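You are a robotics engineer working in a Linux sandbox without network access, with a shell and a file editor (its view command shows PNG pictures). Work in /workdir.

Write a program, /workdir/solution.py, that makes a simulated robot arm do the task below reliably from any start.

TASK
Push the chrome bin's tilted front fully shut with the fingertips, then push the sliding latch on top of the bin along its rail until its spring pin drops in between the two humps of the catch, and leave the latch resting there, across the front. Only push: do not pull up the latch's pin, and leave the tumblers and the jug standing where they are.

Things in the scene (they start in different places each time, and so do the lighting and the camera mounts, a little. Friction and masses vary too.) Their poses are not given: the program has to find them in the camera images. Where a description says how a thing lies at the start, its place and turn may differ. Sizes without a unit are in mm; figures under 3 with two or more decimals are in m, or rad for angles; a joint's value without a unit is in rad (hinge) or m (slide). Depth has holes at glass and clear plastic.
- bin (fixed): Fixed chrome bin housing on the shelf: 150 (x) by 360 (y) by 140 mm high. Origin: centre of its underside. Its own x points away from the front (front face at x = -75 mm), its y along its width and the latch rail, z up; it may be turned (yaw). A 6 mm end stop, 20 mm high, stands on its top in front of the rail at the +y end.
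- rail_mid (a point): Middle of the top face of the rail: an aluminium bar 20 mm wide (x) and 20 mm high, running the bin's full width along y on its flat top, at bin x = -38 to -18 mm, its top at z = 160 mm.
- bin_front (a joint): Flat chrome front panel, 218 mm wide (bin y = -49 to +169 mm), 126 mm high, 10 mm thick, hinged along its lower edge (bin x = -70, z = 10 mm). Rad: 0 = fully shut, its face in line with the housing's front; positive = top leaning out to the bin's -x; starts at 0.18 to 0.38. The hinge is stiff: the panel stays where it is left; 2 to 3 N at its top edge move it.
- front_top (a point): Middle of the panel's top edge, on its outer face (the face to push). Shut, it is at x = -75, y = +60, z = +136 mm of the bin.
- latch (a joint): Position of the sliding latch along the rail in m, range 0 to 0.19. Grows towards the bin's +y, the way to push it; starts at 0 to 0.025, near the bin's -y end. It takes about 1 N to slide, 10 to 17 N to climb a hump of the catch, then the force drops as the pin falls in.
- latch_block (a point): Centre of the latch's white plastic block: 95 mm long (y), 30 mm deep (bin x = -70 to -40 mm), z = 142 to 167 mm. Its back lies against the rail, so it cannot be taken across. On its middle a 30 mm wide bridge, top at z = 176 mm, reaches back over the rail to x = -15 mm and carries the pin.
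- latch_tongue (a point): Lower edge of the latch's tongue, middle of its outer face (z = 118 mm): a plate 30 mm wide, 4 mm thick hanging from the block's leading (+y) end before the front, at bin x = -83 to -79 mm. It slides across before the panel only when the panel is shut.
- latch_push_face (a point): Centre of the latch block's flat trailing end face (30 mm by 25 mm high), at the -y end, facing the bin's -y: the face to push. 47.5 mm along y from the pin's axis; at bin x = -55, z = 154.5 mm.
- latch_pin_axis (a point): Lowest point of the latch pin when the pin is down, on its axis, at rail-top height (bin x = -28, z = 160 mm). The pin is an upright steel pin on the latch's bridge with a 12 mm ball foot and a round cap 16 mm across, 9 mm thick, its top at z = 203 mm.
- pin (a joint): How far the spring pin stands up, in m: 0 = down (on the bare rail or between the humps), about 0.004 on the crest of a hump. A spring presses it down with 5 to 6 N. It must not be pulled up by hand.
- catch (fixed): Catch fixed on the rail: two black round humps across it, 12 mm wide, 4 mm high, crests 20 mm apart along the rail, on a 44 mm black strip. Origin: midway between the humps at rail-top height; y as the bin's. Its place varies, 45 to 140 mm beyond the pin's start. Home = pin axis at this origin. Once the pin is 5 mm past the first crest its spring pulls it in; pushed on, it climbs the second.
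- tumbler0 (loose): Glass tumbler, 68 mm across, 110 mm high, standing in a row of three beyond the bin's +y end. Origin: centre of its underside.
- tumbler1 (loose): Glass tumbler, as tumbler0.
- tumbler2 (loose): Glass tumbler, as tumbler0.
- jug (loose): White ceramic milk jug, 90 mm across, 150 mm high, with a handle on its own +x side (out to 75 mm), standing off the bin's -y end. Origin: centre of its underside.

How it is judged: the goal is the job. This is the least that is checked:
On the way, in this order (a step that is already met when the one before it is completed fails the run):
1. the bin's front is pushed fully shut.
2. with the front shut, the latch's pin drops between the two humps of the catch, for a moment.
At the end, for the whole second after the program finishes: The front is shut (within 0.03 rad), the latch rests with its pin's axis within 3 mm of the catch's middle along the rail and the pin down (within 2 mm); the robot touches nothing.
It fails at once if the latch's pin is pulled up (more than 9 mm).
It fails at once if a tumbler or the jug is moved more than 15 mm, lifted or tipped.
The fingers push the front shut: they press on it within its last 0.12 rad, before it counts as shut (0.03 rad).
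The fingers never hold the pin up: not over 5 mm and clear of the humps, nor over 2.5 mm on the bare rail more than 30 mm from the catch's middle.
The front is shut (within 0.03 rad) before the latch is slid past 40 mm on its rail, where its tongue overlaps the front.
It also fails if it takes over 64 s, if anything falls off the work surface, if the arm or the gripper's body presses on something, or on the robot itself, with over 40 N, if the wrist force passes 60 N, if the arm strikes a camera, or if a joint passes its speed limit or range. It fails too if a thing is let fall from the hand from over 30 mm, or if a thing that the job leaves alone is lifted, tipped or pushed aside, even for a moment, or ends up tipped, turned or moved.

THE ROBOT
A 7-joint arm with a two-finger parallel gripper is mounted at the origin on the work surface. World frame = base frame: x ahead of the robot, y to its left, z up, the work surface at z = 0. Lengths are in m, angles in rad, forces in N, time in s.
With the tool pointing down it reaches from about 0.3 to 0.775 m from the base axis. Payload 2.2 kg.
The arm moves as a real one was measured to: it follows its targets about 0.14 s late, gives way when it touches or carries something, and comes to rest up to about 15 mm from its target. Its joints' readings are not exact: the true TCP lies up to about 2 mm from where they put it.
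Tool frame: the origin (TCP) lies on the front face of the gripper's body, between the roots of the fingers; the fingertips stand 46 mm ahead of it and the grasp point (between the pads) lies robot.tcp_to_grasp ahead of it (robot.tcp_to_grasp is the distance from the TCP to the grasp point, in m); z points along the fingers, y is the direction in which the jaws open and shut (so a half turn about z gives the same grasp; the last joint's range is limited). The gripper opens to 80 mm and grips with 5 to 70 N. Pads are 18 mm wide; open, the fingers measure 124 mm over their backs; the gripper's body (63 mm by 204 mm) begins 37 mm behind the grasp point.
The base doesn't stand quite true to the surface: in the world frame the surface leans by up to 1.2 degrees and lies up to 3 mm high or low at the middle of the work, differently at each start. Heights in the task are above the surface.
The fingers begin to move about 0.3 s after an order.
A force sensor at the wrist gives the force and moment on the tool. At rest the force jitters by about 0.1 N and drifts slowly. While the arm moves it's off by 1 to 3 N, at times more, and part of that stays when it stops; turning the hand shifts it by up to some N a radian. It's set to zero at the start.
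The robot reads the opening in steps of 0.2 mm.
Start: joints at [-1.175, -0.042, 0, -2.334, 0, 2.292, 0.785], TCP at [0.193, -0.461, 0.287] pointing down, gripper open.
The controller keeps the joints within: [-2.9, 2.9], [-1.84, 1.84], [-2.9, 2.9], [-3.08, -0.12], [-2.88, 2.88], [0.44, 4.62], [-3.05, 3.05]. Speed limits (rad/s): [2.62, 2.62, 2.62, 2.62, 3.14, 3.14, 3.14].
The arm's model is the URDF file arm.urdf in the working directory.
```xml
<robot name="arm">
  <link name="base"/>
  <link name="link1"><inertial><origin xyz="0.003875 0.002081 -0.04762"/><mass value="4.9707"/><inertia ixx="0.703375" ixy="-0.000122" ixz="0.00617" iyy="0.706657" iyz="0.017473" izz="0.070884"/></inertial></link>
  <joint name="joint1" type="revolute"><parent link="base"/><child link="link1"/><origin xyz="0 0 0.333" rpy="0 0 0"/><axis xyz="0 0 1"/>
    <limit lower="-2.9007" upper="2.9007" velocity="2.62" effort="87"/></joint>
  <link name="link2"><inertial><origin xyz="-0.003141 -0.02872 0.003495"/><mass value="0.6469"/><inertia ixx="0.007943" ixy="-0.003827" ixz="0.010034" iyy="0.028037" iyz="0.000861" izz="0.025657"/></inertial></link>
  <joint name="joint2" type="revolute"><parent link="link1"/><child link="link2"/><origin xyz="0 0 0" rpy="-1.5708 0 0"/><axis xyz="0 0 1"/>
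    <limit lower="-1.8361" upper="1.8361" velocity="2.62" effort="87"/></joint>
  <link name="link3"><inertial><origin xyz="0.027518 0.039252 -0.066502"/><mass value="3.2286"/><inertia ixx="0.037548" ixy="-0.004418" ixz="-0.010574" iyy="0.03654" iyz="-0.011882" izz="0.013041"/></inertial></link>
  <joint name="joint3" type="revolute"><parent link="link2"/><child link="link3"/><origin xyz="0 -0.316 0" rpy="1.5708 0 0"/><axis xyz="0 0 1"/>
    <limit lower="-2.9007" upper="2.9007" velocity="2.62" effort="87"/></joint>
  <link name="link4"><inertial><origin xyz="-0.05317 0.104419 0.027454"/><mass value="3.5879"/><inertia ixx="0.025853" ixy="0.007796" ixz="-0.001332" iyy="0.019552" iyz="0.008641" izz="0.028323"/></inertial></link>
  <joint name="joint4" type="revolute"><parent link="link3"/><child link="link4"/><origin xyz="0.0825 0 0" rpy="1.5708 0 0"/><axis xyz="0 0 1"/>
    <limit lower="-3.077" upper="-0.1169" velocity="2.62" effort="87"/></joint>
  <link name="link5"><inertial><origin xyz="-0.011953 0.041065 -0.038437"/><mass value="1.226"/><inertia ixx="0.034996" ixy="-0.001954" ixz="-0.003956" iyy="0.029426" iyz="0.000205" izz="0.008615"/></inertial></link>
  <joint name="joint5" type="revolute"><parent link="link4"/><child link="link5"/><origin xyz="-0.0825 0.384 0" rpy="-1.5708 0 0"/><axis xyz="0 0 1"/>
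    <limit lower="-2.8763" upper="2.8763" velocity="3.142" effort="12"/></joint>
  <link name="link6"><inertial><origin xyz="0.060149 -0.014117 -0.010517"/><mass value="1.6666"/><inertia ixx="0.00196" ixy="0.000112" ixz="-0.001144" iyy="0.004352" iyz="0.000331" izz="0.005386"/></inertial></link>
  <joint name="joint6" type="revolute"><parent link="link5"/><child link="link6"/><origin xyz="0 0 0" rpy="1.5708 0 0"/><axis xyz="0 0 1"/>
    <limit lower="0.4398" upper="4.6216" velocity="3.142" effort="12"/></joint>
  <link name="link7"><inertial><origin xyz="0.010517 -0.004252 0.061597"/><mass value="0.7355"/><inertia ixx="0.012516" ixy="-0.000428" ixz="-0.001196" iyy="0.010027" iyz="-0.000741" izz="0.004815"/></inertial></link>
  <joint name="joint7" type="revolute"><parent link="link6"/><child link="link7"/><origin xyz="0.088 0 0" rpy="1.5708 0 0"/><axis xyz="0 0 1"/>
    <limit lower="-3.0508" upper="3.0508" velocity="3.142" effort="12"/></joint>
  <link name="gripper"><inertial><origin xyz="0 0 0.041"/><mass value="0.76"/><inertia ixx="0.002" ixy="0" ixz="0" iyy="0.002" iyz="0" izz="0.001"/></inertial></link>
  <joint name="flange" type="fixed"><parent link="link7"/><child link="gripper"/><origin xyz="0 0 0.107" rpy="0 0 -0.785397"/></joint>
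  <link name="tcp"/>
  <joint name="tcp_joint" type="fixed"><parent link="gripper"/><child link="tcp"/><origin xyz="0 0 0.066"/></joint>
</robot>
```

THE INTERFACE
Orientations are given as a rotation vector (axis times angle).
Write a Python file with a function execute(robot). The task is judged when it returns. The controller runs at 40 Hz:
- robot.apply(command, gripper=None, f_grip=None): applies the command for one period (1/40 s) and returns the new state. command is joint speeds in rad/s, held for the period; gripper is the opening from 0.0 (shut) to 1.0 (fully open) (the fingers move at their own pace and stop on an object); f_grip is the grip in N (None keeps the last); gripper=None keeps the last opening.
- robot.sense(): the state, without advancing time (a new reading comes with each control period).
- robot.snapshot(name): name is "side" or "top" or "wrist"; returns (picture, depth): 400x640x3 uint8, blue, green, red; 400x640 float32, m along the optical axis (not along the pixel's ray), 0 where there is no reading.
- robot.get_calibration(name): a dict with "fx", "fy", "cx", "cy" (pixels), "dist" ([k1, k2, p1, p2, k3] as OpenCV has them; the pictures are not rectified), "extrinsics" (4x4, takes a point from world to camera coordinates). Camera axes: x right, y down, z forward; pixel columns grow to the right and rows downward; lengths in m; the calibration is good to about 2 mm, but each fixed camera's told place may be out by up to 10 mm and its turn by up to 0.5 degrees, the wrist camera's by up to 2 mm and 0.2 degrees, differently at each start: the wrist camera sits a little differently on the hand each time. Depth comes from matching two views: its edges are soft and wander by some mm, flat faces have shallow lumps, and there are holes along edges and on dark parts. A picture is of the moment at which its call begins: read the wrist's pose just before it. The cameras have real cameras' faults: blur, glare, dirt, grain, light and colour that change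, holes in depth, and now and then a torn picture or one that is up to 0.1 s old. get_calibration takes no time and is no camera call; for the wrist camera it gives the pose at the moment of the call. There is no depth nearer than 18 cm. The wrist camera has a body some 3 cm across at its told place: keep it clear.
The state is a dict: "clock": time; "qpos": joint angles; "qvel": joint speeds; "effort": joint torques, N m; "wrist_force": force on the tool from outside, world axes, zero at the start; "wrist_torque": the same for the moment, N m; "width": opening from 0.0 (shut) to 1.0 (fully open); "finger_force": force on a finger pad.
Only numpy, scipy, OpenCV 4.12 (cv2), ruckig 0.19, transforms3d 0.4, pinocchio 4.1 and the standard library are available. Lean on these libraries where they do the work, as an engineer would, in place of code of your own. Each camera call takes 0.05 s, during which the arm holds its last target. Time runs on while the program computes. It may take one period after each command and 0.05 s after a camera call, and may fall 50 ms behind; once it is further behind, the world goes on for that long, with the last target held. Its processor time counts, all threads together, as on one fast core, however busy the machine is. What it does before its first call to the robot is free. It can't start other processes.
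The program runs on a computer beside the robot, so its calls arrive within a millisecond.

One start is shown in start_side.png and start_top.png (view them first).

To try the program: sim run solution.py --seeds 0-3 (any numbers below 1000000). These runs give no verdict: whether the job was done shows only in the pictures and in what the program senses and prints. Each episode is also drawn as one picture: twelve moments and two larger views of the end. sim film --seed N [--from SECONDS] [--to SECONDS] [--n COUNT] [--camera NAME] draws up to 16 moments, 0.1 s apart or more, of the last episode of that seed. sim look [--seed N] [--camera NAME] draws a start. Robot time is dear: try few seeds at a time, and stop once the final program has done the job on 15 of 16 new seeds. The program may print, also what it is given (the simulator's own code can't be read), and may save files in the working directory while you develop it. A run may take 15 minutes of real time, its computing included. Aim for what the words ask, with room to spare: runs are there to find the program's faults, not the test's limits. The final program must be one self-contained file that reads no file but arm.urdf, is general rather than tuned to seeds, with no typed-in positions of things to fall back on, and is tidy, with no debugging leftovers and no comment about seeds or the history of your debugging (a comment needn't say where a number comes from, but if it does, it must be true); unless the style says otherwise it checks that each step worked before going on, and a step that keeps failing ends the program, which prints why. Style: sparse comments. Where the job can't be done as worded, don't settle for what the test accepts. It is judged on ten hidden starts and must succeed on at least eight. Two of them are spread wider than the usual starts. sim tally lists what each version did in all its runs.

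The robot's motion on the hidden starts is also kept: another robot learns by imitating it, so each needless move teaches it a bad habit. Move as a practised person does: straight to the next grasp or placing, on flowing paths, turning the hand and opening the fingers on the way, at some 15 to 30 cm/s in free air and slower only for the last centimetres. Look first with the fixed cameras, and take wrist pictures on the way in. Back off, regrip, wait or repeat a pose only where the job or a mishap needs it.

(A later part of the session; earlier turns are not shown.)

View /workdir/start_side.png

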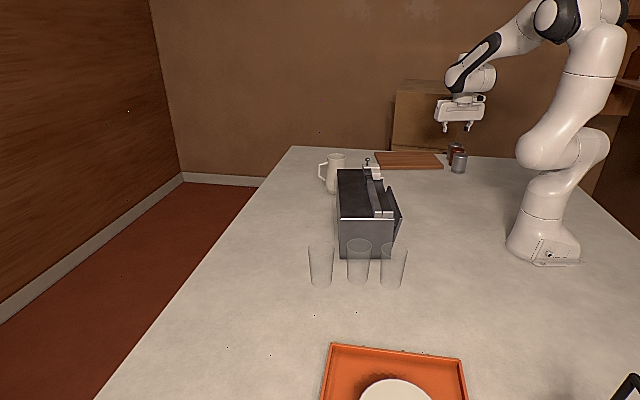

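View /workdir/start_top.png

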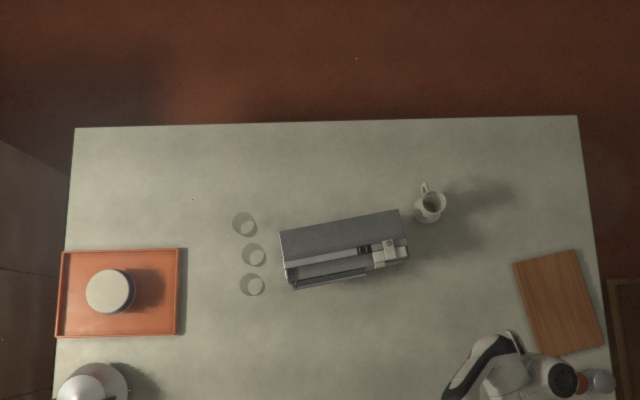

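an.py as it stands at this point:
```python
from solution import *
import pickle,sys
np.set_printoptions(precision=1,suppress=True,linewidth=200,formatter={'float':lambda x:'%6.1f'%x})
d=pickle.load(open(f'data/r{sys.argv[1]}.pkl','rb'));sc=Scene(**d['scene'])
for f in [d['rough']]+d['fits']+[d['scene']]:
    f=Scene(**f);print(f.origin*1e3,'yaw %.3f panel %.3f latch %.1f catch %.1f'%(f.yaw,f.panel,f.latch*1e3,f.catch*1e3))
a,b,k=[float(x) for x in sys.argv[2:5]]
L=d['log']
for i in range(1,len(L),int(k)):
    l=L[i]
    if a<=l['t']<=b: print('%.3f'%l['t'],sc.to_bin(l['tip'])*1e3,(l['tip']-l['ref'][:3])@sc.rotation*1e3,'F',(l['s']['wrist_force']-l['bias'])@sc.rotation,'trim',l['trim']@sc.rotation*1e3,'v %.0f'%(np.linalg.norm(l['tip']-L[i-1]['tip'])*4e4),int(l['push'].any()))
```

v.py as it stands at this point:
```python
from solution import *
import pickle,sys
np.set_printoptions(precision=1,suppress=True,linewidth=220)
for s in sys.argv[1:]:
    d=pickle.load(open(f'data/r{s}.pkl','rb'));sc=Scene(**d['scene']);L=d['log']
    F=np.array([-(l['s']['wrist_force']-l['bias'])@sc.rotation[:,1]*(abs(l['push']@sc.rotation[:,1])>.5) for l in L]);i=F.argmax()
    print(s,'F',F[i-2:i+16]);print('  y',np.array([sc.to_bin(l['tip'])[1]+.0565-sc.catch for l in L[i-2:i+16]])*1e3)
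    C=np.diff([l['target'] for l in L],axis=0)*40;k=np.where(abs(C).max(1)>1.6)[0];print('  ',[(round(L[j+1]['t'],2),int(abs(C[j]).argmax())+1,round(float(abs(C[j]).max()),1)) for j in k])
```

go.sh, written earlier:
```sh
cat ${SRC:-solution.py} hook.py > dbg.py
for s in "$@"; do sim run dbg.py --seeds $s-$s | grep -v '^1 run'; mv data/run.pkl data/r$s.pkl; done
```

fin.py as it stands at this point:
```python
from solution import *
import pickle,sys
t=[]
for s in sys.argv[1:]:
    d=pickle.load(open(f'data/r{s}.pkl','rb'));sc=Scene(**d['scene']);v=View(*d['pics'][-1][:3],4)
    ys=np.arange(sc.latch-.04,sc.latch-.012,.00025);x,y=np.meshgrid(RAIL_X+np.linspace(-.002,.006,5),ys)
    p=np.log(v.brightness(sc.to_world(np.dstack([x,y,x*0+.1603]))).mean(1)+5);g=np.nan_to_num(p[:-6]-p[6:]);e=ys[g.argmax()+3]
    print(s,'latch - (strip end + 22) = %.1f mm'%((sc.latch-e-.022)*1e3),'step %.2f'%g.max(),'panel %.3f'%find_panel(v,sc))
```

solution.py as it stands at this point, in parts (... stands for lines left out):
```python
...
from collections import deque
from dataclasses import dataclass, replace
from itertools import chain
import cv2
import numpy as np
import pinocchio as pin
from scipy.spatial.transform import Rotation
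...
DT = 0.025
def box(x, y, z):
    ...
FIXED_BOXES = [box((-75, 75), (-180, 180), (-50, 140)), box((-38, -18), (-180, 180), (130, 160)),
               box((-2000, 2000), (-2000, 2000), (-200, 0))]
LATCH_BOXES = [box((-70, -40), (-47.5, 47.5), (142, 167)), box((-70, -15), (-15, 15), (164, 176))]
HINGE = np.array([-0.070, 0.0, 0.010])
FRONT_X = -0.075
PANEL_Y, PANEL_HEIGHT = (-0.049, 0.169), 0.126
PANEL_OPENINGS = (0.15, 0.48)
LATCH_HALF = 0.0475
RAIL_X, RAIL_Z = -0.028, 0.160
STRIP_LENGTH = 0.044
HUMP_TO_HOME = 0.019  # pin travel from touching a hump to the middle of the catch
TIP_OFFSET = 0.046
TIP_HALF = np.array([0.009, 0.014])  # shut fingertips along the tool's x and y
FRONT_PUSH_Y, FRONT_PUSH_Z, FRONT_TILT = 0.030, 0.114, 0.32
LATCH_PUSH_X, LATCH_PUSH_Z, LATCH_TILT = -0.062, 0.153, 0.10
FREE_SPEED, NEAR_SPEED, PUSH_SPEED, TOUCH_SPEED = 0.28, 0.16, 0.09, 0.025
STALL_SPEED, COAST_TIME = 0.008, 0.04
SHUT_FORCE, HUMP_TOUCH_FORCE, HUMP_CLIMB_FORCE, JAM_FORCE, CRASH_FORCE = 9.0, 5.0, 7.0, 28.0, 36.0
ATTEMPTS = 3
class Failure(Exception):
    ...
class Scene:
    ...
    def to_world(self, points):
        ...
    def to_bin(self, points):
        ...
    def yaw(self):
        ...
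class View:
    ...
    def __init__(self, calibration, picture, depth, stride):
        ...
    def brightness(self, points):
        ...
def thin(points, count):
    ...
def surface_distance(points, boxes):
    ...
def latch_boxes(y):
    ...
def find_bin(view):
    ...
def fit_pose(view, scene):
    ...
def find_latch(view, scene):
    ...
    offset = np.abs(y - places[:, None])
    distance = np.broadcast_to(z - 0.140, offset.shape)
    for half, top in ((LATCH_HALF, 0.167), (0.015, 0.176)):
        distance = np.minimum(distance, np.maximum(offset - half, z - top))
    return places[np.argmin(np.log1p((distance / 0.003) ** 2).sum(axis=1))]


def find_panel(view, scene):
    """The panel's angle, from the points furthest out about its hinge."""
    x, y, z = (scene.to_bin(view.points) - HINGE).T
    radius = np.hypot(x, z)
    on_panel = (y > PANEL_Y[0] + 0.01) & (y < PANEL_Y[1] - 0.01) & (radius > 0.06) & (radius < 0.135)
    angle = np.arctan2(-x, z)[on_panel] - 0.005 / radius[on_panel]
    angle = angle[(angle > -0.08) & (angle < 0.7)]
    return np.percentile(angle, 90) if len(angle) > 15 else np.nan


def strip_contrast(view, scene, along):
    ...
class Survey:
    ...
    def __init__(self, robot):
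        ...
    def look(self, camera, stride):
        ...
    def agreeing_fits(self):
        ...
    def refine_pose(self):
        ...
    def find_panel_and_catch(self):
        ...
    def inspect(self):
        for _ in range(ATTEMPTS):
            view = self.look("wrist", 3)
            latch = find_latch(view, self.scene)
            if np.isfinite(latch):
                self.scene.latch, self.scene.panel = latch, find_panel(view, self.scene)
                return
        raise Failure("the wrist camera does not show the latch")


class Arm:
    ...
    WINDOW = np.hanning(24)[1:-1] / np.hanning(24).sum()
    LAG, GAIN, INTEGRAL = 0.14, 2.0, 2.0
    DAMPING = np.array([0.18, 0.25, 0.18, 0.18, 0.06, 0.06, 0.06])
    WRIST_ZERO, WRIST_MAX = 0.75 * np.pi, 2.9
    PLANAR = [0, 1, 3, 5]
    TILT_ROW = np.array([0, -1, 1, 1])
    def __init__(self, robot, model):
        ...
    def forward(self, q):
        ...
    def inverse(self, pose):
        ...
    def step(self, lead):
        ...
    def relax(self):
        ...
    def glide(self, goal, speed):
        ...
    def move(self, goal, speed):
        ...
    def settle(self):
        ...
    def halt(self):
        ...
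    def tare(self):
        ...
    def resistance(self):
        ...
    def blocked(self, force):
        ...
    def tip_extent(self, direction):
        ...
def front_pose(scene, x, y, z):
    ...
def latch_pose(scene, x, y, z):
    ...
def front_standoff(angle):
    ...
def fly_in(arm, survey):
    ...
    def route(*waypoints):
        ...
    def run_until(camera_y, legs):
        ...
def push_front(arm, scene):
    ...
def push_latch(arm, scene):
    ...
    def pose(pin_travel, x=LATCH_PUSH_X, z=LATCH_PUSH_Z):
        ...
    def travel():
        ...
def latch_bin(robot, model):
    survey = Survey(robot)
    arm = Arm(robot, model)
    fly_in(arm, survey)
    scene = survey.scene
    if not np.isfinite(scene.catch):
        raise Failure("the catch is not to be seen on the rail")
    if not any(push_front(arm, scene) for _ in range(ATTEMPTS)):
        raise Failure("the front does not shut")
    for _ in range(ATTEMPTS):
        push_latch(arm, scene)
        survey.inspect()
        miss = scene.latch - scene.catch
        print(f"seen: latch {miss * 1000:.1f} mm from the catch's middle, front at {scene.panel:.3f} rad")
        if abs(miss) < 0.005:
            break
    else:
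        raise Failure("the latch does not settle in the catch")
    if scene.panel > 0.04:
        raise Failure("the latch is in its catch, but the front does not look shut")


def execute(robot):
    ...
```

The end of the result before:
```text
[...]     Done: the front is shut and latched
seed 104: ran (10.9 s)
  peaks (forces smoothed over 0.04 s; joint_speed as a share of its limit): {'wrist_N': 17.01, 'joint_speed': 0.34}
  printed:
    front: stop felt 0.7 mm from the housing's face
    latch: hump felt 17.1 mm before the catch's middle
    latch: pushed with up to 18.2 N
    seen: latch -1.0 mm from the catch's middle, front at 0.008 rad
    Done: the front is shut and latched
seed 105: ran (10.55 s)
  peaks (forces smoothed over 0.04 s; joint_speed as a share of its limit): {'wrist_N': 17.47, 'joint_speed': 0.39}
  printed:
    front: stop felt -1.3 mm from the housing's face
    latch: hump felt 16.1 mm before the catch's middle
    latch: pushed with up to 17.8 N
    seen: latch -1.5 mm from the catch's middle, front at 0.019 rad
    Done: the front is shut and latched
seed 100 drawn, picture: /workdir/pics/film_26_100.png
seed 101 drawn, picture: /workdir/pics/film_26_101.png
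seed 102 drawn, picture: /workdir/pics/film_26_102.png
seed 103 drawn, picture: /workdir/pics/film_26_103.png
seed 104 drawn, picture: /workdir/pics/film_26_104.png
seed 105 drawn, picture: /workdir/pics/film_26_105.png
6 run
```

```bash
cd /workdir; sim run solution.py --seeds 106-115 | grep -v drawn | sed 's/(forces smoothed.*limit)//' | grep -v printed; python3 - <<'E'
import cv2,glob,numpy as np
f=[sorted(glob.glob(f'pics/film_*_{s}.png'))[-1] for s in range(100,116)]
I=[cv2.imread(x) for x in f]
t=[np.hstack([i[875:1125,20:300],cv2.resize(i[810:1030,720:1040],(364,250))]) for i in I]
t+=[t[0]*0]*2
cv2.imwrite('a.png',np.vstack([np.hstack(t[i:i+3]) for i in range(0,18,3)]))
E
sim tally solution.py | tail -20
```

View /workdir/a.png

```text
seed 106: ran (10.2 s)
  peaks : {'wrist_N': 17.21, 'joint_speed': 0.39}
    front: stop felt 1.0 mm from the housing's face
    latch: hump felt 14.8 mm before the catch's middle
    latch: pushed with up to 17.4 N
    seen: latch -1.1 mm from the catch's middle, front at 0.004 rad
    Done: the front is shut and latched
seed 107: ran (9.95 s)
  peaks : {'wrist_N': 17.51, 'joint_speed': 0.37}
    front: stop felt 0.5 mm from the housing's face
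    latch: hump felt 16.7 mm before the catch's middle
    latch: pushed with up to 17.5 N
    seen: latch -2.1 mm from the catch's middle, front at 0.003 rad
    Done: the front is shut and latched
seed 108: ran (9.8 s)
  peaks : {'wrist_N': 18.1, 'joint_speed': 0.34}
    front: stop felt 2.6 mm from the housing's face
    latch: hump felt 18.2 mm before the catch's middle
    latch: pushed with up to 17.9 N
    seen: latch 0.6 mm from the catch's middle, front at 0.007 rad
    Done: the front is shut and latched
seed 109: ran (10.87 s)
  peaks : {'wrist_N': 17.3, 'joint_speed': 0.34}
    front: stop felt -0.8 mm from the housing's face
    latch: hump felt 14.7 mm before the catch's middle
    latch: pushed with up to 17.9 N
    seen: latch -2.1 mm from the catch's middle, front at 0.037 rad
    Done: the front is shut and latched
seed 110: ran (10.9 s)
  peaks : {'wrist_N': 16.85, 'joint_speed': 0.34}
    front: stop felt 0.8 mm from the housing's face
    latch: hump felt 17.3 mm before the catch's middle
    latch: pushed with up to 16.5 N
    seen: latch 0.1 mm from the catch's middle, front at 0.002 rad
    Done: the front is shut and latched
seed 111: ran (9.87 s)
  peaks : {'wrist_N': 18.9, 'joint_speed': 0.33}
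    front: stop felt 0.6 mm from the housing's face
    latch: hump felt 16.9 mm before the catch's middle
    latch: pushed with up to 17.5 N
    seen: latch 0.9 mm from the catch's middle, front at 0.001 rad
    Done: the front is shut and latched
seed 112: ran (10.75 s)
  peaks : {'wrist_N': 17.64, 'joint_speed': 0.51}
    front: stop felt -0.7 mm from the housing's face
    latch: hump felt 15.6 mm before the catch's middle
    latch: pushed with up to 17.9 N
    seen: latch -1.7 mm from the catch's middle, front at 0.018 rad
    Done: the front is shut and latched
seed 113: ran (11.0 s)
  peaks : {'wrist_N': 17.43, 'joint_speed': 0.42}
    front: stop felt 1.1 mm from the housing's face
    latch: hump felt 13.9 mm before the catch's middle
    latch: pushed with up to 18.1 N
    seen: latch -1.5 mm from the catch's middle, front at 0.008 rad
    Done: the front is shut and latched
seed 114: ran (10.85 s)
  peaks : {'wrist_N': 17.14, 'joint_speed': 0.27}
    front: stop felt 1.5 mm from the housing's face
    latch: hump felt 16.5 mm before the catch's middle
    latch: pushed with up to 17.3 N
    seen: latch 0.8 mm from the catch's middle, front at 0.010 rad
    Done: the front is shut and latched
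seed 115: ran (10.25 s)
  peaks : {'wrist_N': 18.18, 'joint_speed': 0.34}
    front: stop felt 2.3 mm from the housing's face
    latch: hump felt 15.9 mm before the catch's middle
    latch: pushed with up to 17.8 N
    seen: latch -0.5 mm from the catch's middle, front at nan rad
    Done: the front is shut and latched
10 run
version 1, cap.py: 1 runs, on seeds 0; peak wrist force 0 N, highest fall 0 mm, largest shift of a thing to be left alone 0 mm
version 2, cap.py: 8 runs, on seeds 0-7; peak wrist force 0 N, highest fall 0 mm, largest shift of a thing to be left alone 0 mm
version 3, exp1.py: 2 runs, on seeds 0,2; peak wrist force 2 N, highest fall 0 mm, largest shift of a thing to be left alone 0 mm
version 4, dbg.py: 1 runs, on seeds 0; peak wrist force 18 N, highest fall 0 mm, largest shift of a thing to be left alone 0 mm
version 5, dbg.py: 3 runs, on seeds 1,4,6; peak wrist force 39 N, highest fall 0 mm, largest shift of a thing to be left alone 0 mm
version 6, dbg.py: 4 runs, on seeds 1,3,5,7; peak wrist force 18 N, highest fall 0 mm, largest shift of a thing to be left alone 0 mm
version 7, dbg.py: 1 runs, on seeds 8; peak wrist force 22 N, highest fall 0 mm, largest shift of a thing to be left alone 0 mm
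version 8, solution.py as it stands: 16 runs, on seeds 100-115; peak wrist force 20 N, highest fall 0 mm, largest shift of a thing to be left alone 0 mm
```

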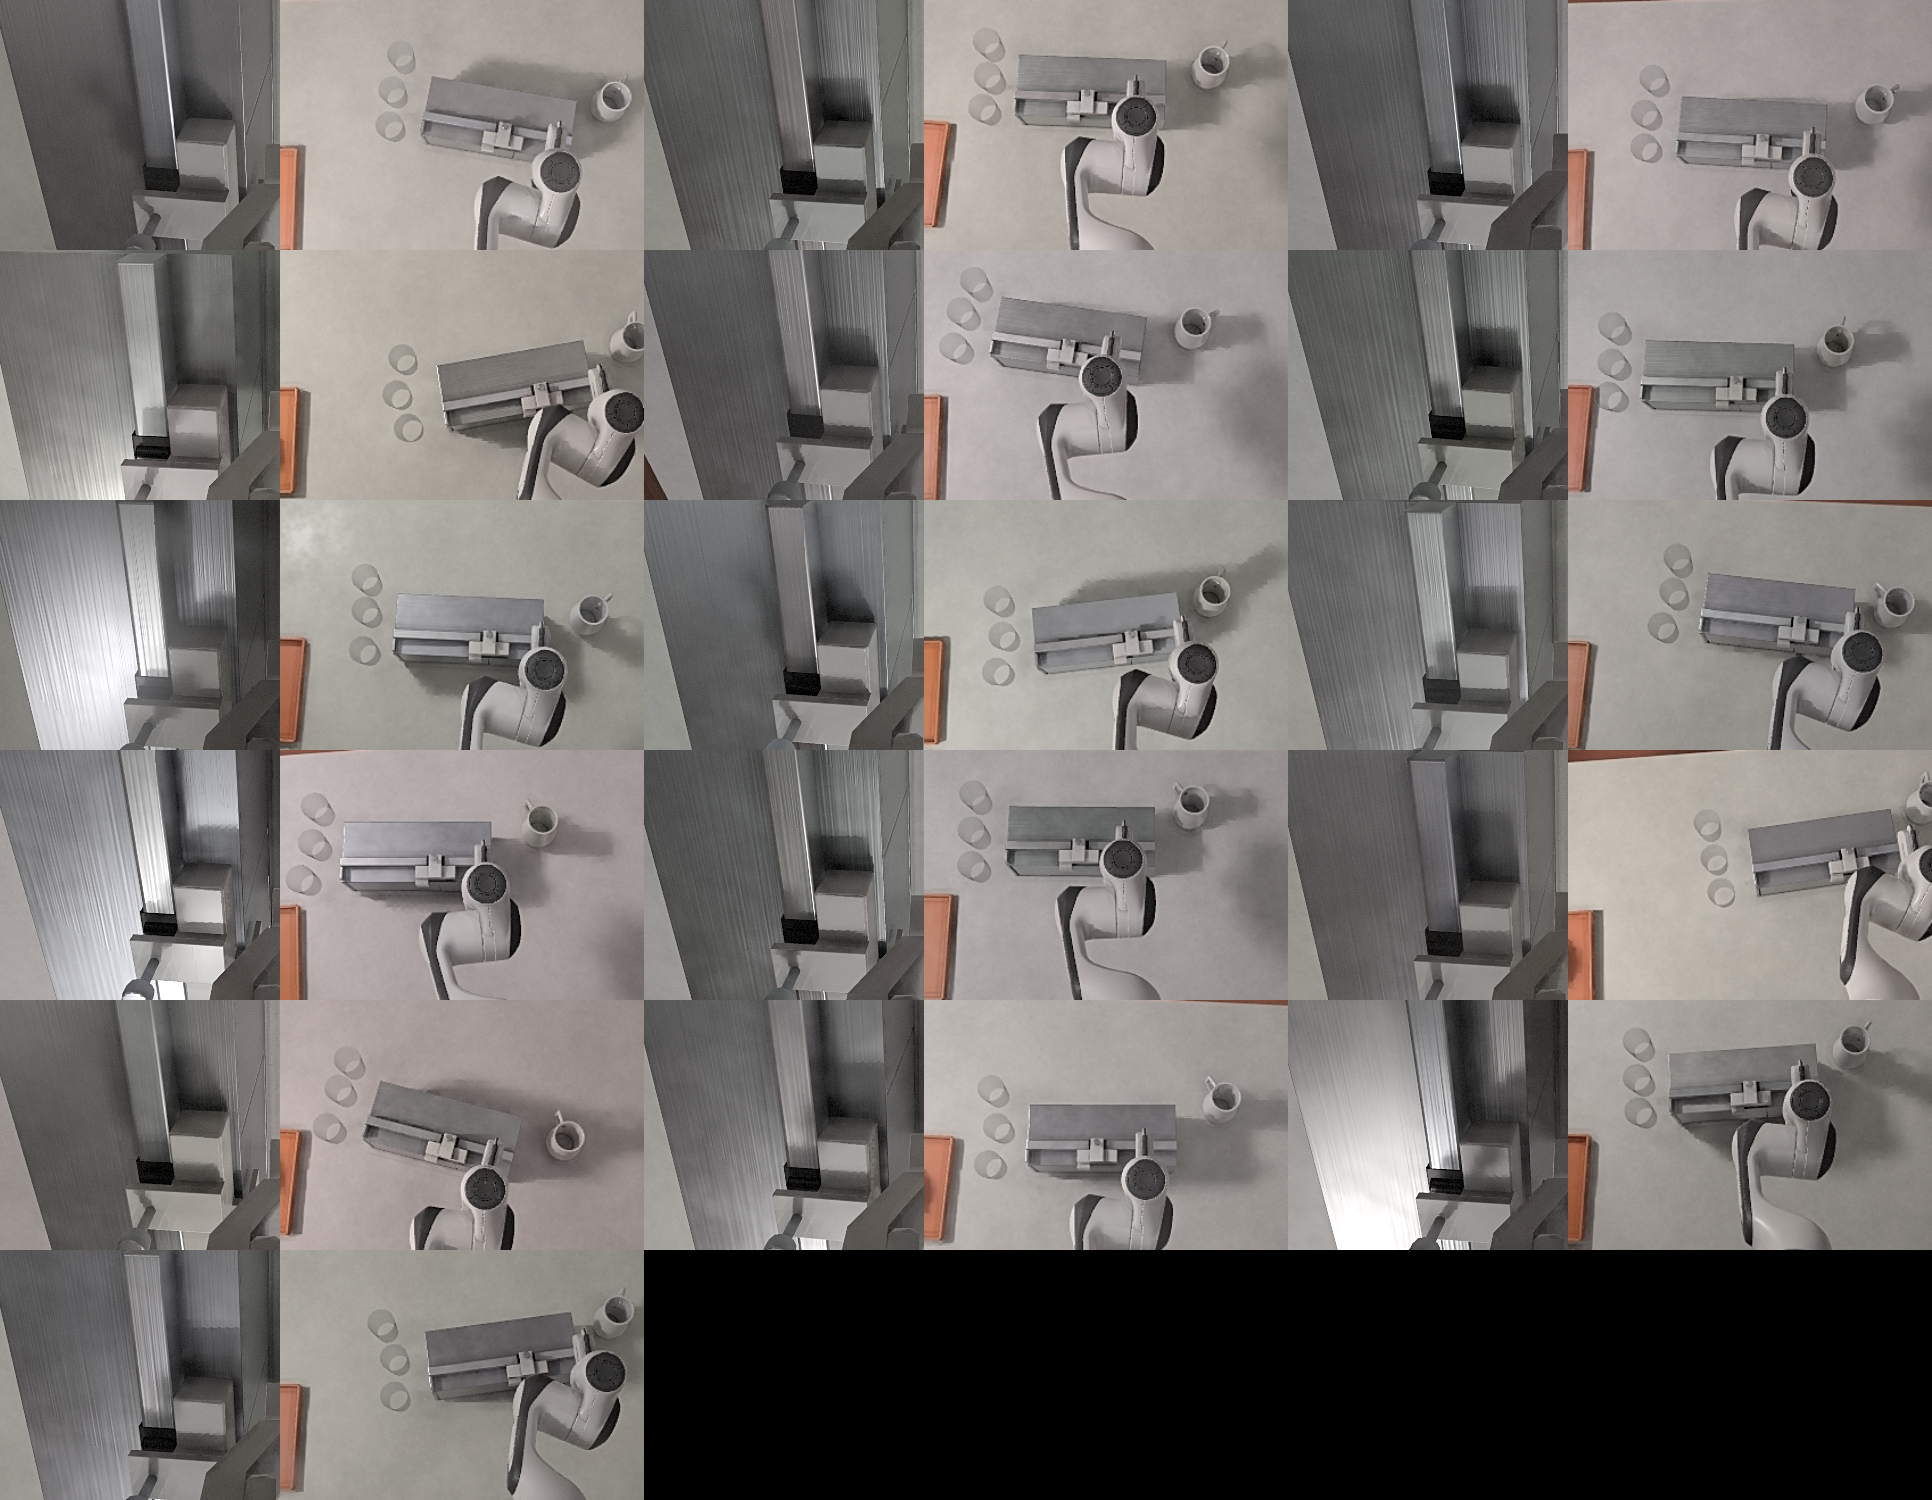

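```bash
cd /workdir; sh go.sh 109; python3 fin.py 109; python3 an.py 109 3.2 4.6 2; cat > v.py <<'E'
from solution import *
import pickle
d=pickle.load(open('data/r109.pkl','rb'));sc=Scene(**d['scene']);a=d['pics'][-1];v=View(*a[:3],1);L=sc.to_bin(v.points)
for nm,y0,y1 in(('housing',-.12,-.06),('panel',-.04,-.01),('panel',-.01,.03),('panel',.03,.16)):
    o=[]
    for z in np.arange(.02,.135,.02):
        m=(L[:,1]>y0)&(L[:,1]<y1)&(abs(L[:,2]-z)<.008)&(abs(L[:,0]+.08)<.02);o.append('%.1f(%d)'%(np.median(L[m,0])*1e3,m.sum()) if m.any() else '-')
    print(nm,y0,o)
cv2.imwrite('a.png',cv2.resize(a[1][100:400,100:400],None,fx=3,fy=3,interpolation=cv2.INTER_CUBIC))
E
python3 v.py
```

View /workdir/a.png

```text
seed 109: ran (10.87 s)
  peaks (forces smoothed over 0.04 s; joint_speed as a share of its limit): {'wrist_N': 17.3, 'joint_speed': 0.34}
  printed:
    front: stop felt -0.8 mm from the housing's face
    latch: hump felt 14.7 mm before the catch's middle
    latch: pushed with up to 17.9 N
    seen: latch -2.1 mm from the catch's middle, front at 0.037 rad
    Done: the front is shut and latched
seed 109 drawn, picture: /workdir/pics/film_37_109.png
109 latch - (strip end + 22) = -1.5 mm step 1.49 panel 0.048
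[ 636.9  141.4    0.8] yaw -0.088 panel nan latch -132.0 catch nan
[ 641.6  150.1   -2.0] yaw -0.079 panel nan latch -128.0 catch nan
[ 641.0  150.7   -1.7] yaw -0.077 panel nan latch -128.0 catch nan
[ 640.8  151.2   -1.4] yaw -0.077 panel nan latch -128.0 catch nan
[ 641.2  150.7   -1.7] yaw -0.077 panel 0.037 latch -46.0 catch -43.9
3.250 [-157.4   28.8  117.9] [   1.2    1.4   -2.3] F [  -0.2   -0.7   -0.7] trim [   3.7    1.6   -0.8] v 108 1
3.300 [-154.1   30.0  115.0] [   1.1    1.3   -2.3] F [   0.4   -0.0   -0.8] trim [   3.7    1.5   -0.5] v 88 1
3.350 [-150.2   31.0  113.7] [   1.1    1.6   -1.8] F [  -0.4    1.0   -2.4] trim [   3.7    1.3   -0.4] v 84 1
3.400 [-145.9   31.5  113.5] [   1.3    1.7   -1.0] F [   0.4    0.4   -1.4] trim [   3.7    1.2   -0.2] v 90 1
3.450 [-141.5   31.4  113.7] [   1.4    1.5   -0.4] F [   1.0    0.7   -0.2] trim [   3.7    1.0   -0.2] v 86 1
3.500 [-137.3   30.8  113.8] [   1.2    0.8   -0.2] F [   0.2   -0.1    0.5] trim [   3.7    0.9   -0.2] v 85 1
3.550 [-132.9   30.4  114.1] [   1.1    0.4    0.1] F [  -0.2    0.3   -0.2] trim [   3.7    0.9   -0.2] v 89 1
3.600 [-128.8   30.3  114.3] [   0.7    0.3    0.3] F [  -5.0   -0.9    4.4] trim [   3.7    0.8   -0.2] v 75 1
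3.650 [-125.3   30.5  114.7] [  -0.2    0.5    0.7] F [  -4.6   -0.8    3.8] trim [   3.7    0.8   -0.3] v 71 1
3.700 [-121.5   30.6  115.2] [  -0.9    0.6    1.2] F [  -3.9   -0.4    4.5] trim [   3.7    0.7   -0.4] v 80 1
3.750 [-117.2   30.6  115.5] [  -1.0    0.6    1.5] F [  -3.5    0.5    3.7] trim [   3.7    0.7   -0.5] v 88 1
3.800 [-112.6   30.6  115.6] [  -0.8    0.6    1.6] F [  -3.6   -0.2    3.3] trim [   3.7    0.6   -0.7] v 93 1
3.850 [-107.9   30.6  115.5] [  -0.4    0.6    1.5] F [  -3.6   -0.3    2.3] trim [   3.7    0.5   -0.8] v 94 1
3.900 [-103.4   30.6  115.4] [   0.2    0.6    1.4] F [  -3.1   -0.0    3.2] trim [   3.7    0.5   -1.0] v 87 1
3.950 [ -99.6   30.6  115.0] [   0.4    0.6    1.0] F [  -3.1   -0.4    2.2] trim [   3.7    0.4   -1.1] v 72 1
4.000 [ -96.4   30.6  114.7] [   0.7    0.6    0.7] F [  -2.0   -0.7    3.3] trim [   3.7    0.4   -1.1] v 64 1
4.050 [ -93.6   30.6  114.6] [   1.1    0.6    0.6] F [  -2.1   -0.2    3.2] trim [   3.7    0.3   -1.2] v 54 1
4.100 [ -91.4   30.6  114.4] [   1.3    0.6    0.4] F [  -2.1   -0.7    2.7] trim [   3.7    0.2   -1.3] v 39 1
4.150 [ -89.9   30.6  114.3] [   1.2    0.6    0.3] F [  -1.5   -0.3    2.6] trim [   3.7    0.2   -1.3] v 29 1
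4.200 [ -88.8   30.6  114.1] [   0.9    0.6    0.1] F [  -9.2   -0.7    7.9] trim [   3.7    0.1   -1.3] v 17 1
4.250 [ -88.8   30.6  114.1] [   0.3    0.6    0.1] F [ -10.3   -1.6    9.1] trim [   3.7    0.1   -1.3] v 3 1
4.300 [ -88.9   30.5  114.1] [   0.3    0.5    0.0] F [  -8.6   -1.0    8.2] trim [   3.7    0.0   -1.3] v 0 1
4.350 [ -88.9   30.5  114.1] [   0.8    0.5   -0.0] F [  -8.7   -0.7    7.9] trim [   3.7   -0.0   -1.3] v 0 1
4.400 [ -88.9   30.6  114.0] [   1.8    0.6   -0.2] F [  -8.4   -1.3    7.9] trim [   3.6   -0.1   -1.3] v 1 0
4.450 [ -89.2   30.6  114.0] [   3.4    0.7   -0.7] F [  -2.7    0.4    3.2] trim [   3.4   -0.2   -1.2] v 8 0
4.500 [ -90.1   30.2  113.4] [   5.3    0.9   -2.2] F [  -0.1    0.5   -0.7] trim [   2.9   -0.2   -1.1] v 28 0
4.550 [ -92.0   29.4  113.6] [   7.3    1.5   -4.0] F [   1.0    0.7   -2.8] trim [   2.2   -0.4   -0.7] v 48 0
4.600 [ -95.4   27.9  115.8] [   8.4    2.6   -5.0] F [   2.9    0.1   -2.0] trim [   1.4   -0.6   -0.2] v 103 0
housing -0.12 ['-75.5(113)', '-75.4(134)', '-75.5(158)', '-75.7(194)', '-75.6(235)', '-75.6(284)']
panel -0.04 ['-75.8(32)', '-75.6(51)', '-75.5(71)', '-75.5(73)', '-75.6(93)', '-75.7(159)']
panel -0.01 ['-75.3(56)', '-75.4(60)', '-75.7(63)', '-75.9(39)', '-77.8(10)', '-']
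panel 0.03 ['-75.4(49)', '-75.4(29)', '-75.4(5)', '-', '-', '-']
```

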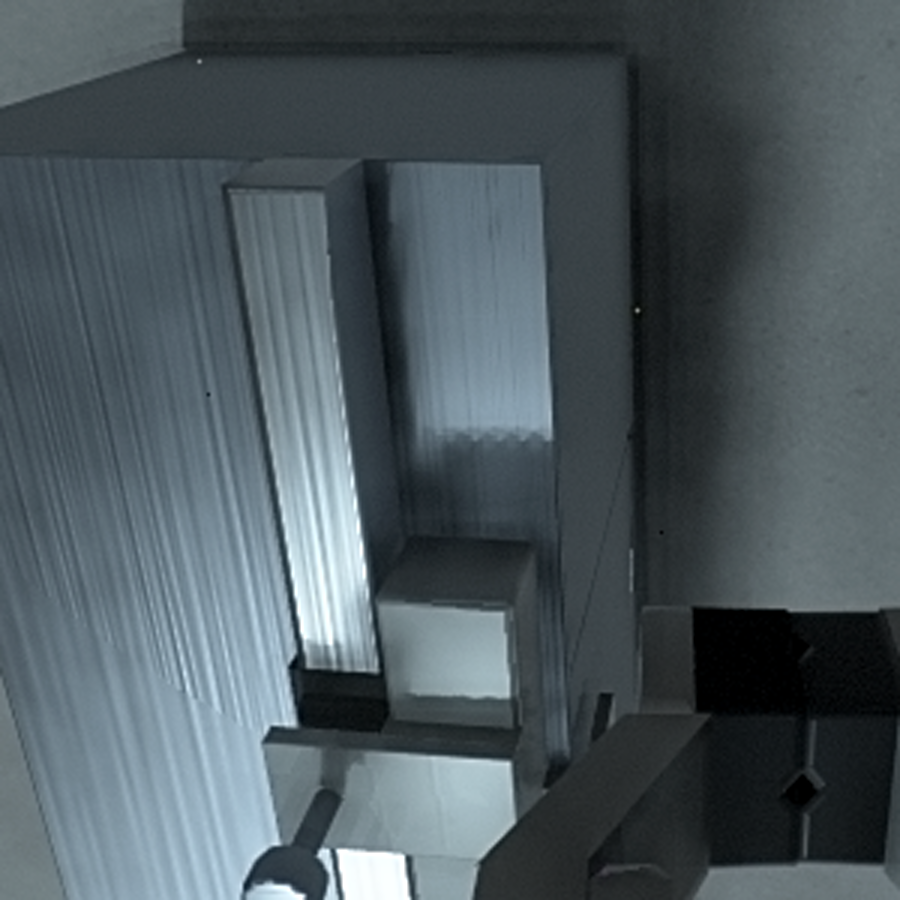

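```bash
cd /workdir; python3 - <<'E'
s=open('solution.py').read()
def rep(a,b):
    global s
    assert s.count(a)==1,a
    s=s.replace(a,b)
rep('''def find_panel(view, scene):
    """The panel's angle, from the points furthest out about its hinge."""''','''def find_panel(view, scene, percentile=90):
    """The panel's angle about its hinge. Open, it is the outermost points; latched, the tongue is further out."""''')
rep('np.percentile(angle, 90)','np.percentile(angle, percentile)')
rep('latch, find_panel(view, self.scene)','latch, find_panel(view, self.scene, percentile=50)')
rep('scene.panel > 0.04','scene.panel > 0.03')
open('solution.py','w').write(s)
E
sed -i 's/find_panel(v,sc)/find_panel(v,sc,50)/' fin.py; python3 fin.py 1 3 4 5 6 7 8 109 | awk '{print $1,$NF}'; sim run solution.py --seeds 116-116
mkdir -p dev; mv an.py base.py cap.py clr.py dbg.py exp1*.py faulty.py fin.py go.sh hook.py idn.py mock.py sm.py t.py v.py a.png b.png data dev/; rm -rf __pycache__; ls
```

```text
1 0.001
3 -0.006
4 -0.002
5 -0.001
6 -0.005
7 -0.003
8 0.003
109 0.006
seed 116: ran (10.55 s)
  peaks (forces smoothed over 0.04 s; joint_speed as a share of its limit): {'wrist_N': 17.7, 'joint_speed': 0.37}
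  printed:
    front: stop felt 2.9 mm from the housing's face
    latch: hump felt 11.9 mm before the catch's middle
    latch: pushed with up to 17.0 N
    seen: latch -0.5 mm from the catch's middle, front at 0.001 rad
    Done: the front is shut and latched
seed 116 drawn, picture: /workdir/pics/film_38_116.png
1 run
arm.urdf
dev
pics
solution.py
start_side.png
start_top.png
```

```bash
cd /workdir; python3 - <<'E'
import cv2,glob,numpy as np
I=[cv2.imread(sorted(glob.glob(f'pics/film_*_{s}.png'))[-1]) for s in (116,101,110)]
cv2.imwrite('dev/a.png',np.vstack([np.hstack([cv2.resize(i[925:1125,80:280],(600,600),interpolation=cv2.INTER_CUBIC) for i in I]),np.hstack([cv2.resize(i[830:1000,760:980],(600,464),interpolation=cv2.INTER_CUBIC) for i in I])]))
E
```

View /workdir/dev/a.png

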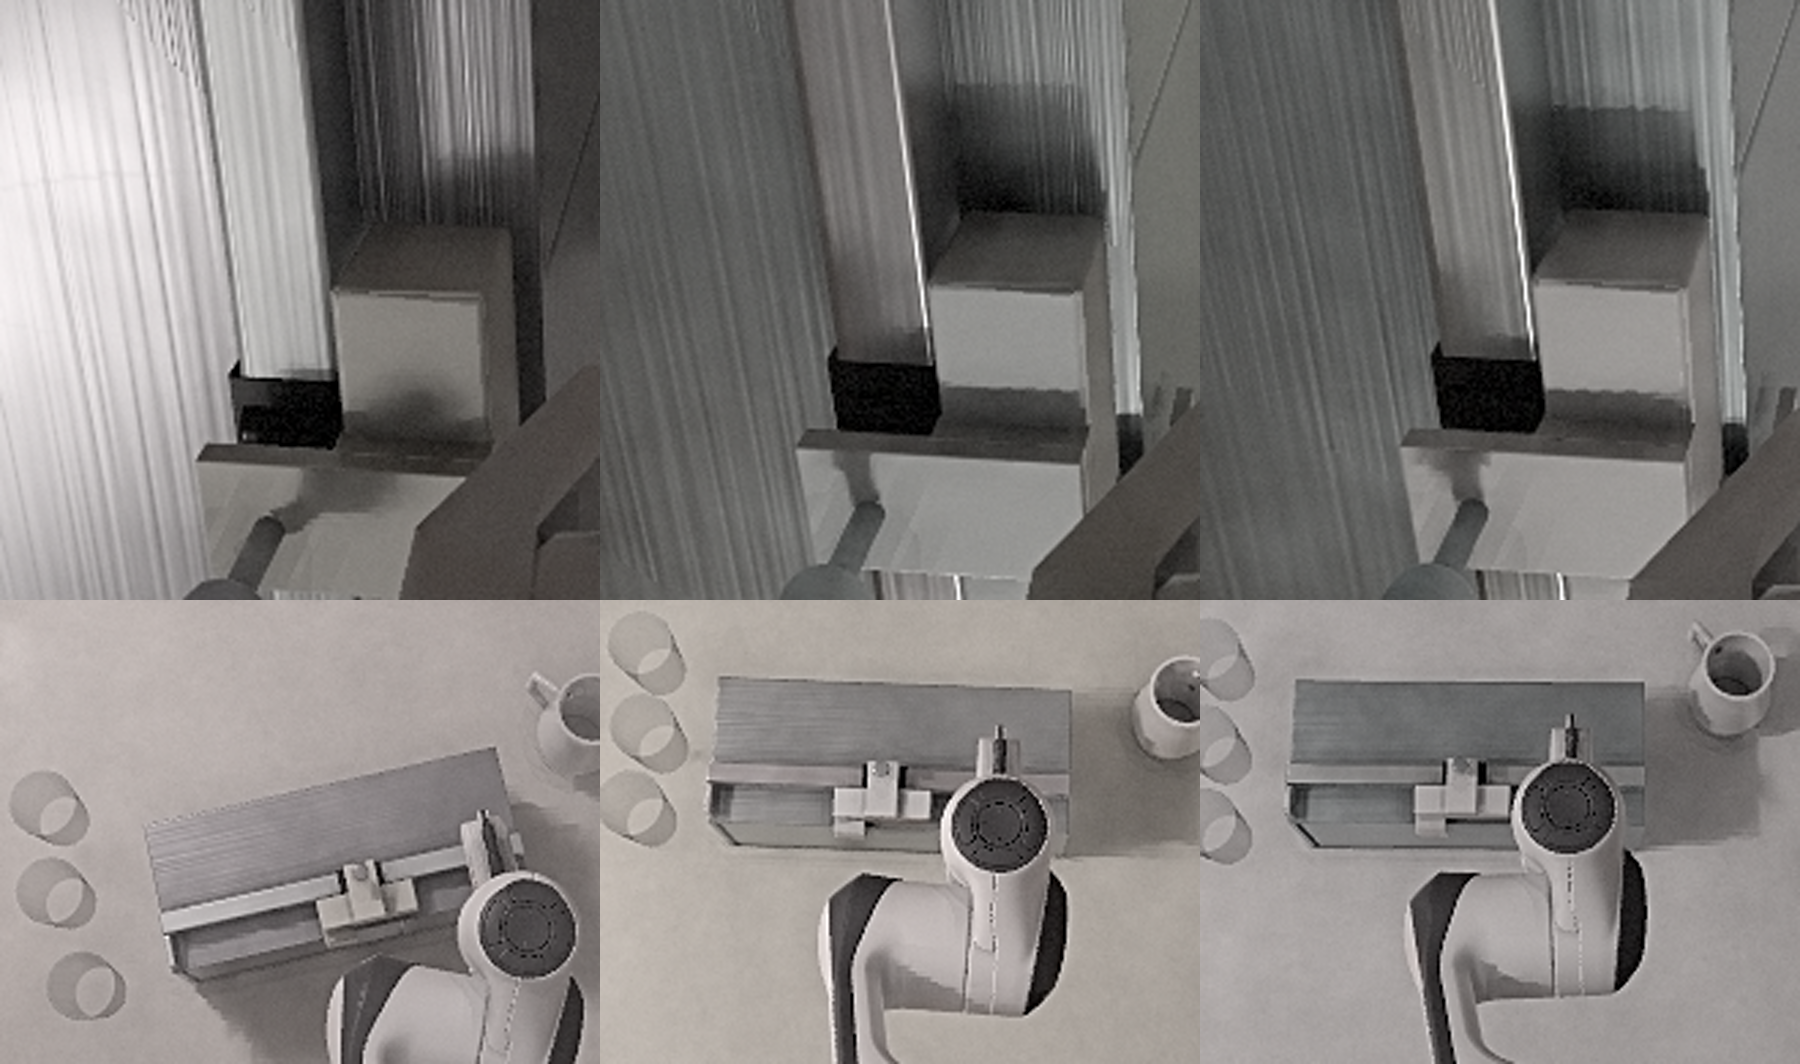

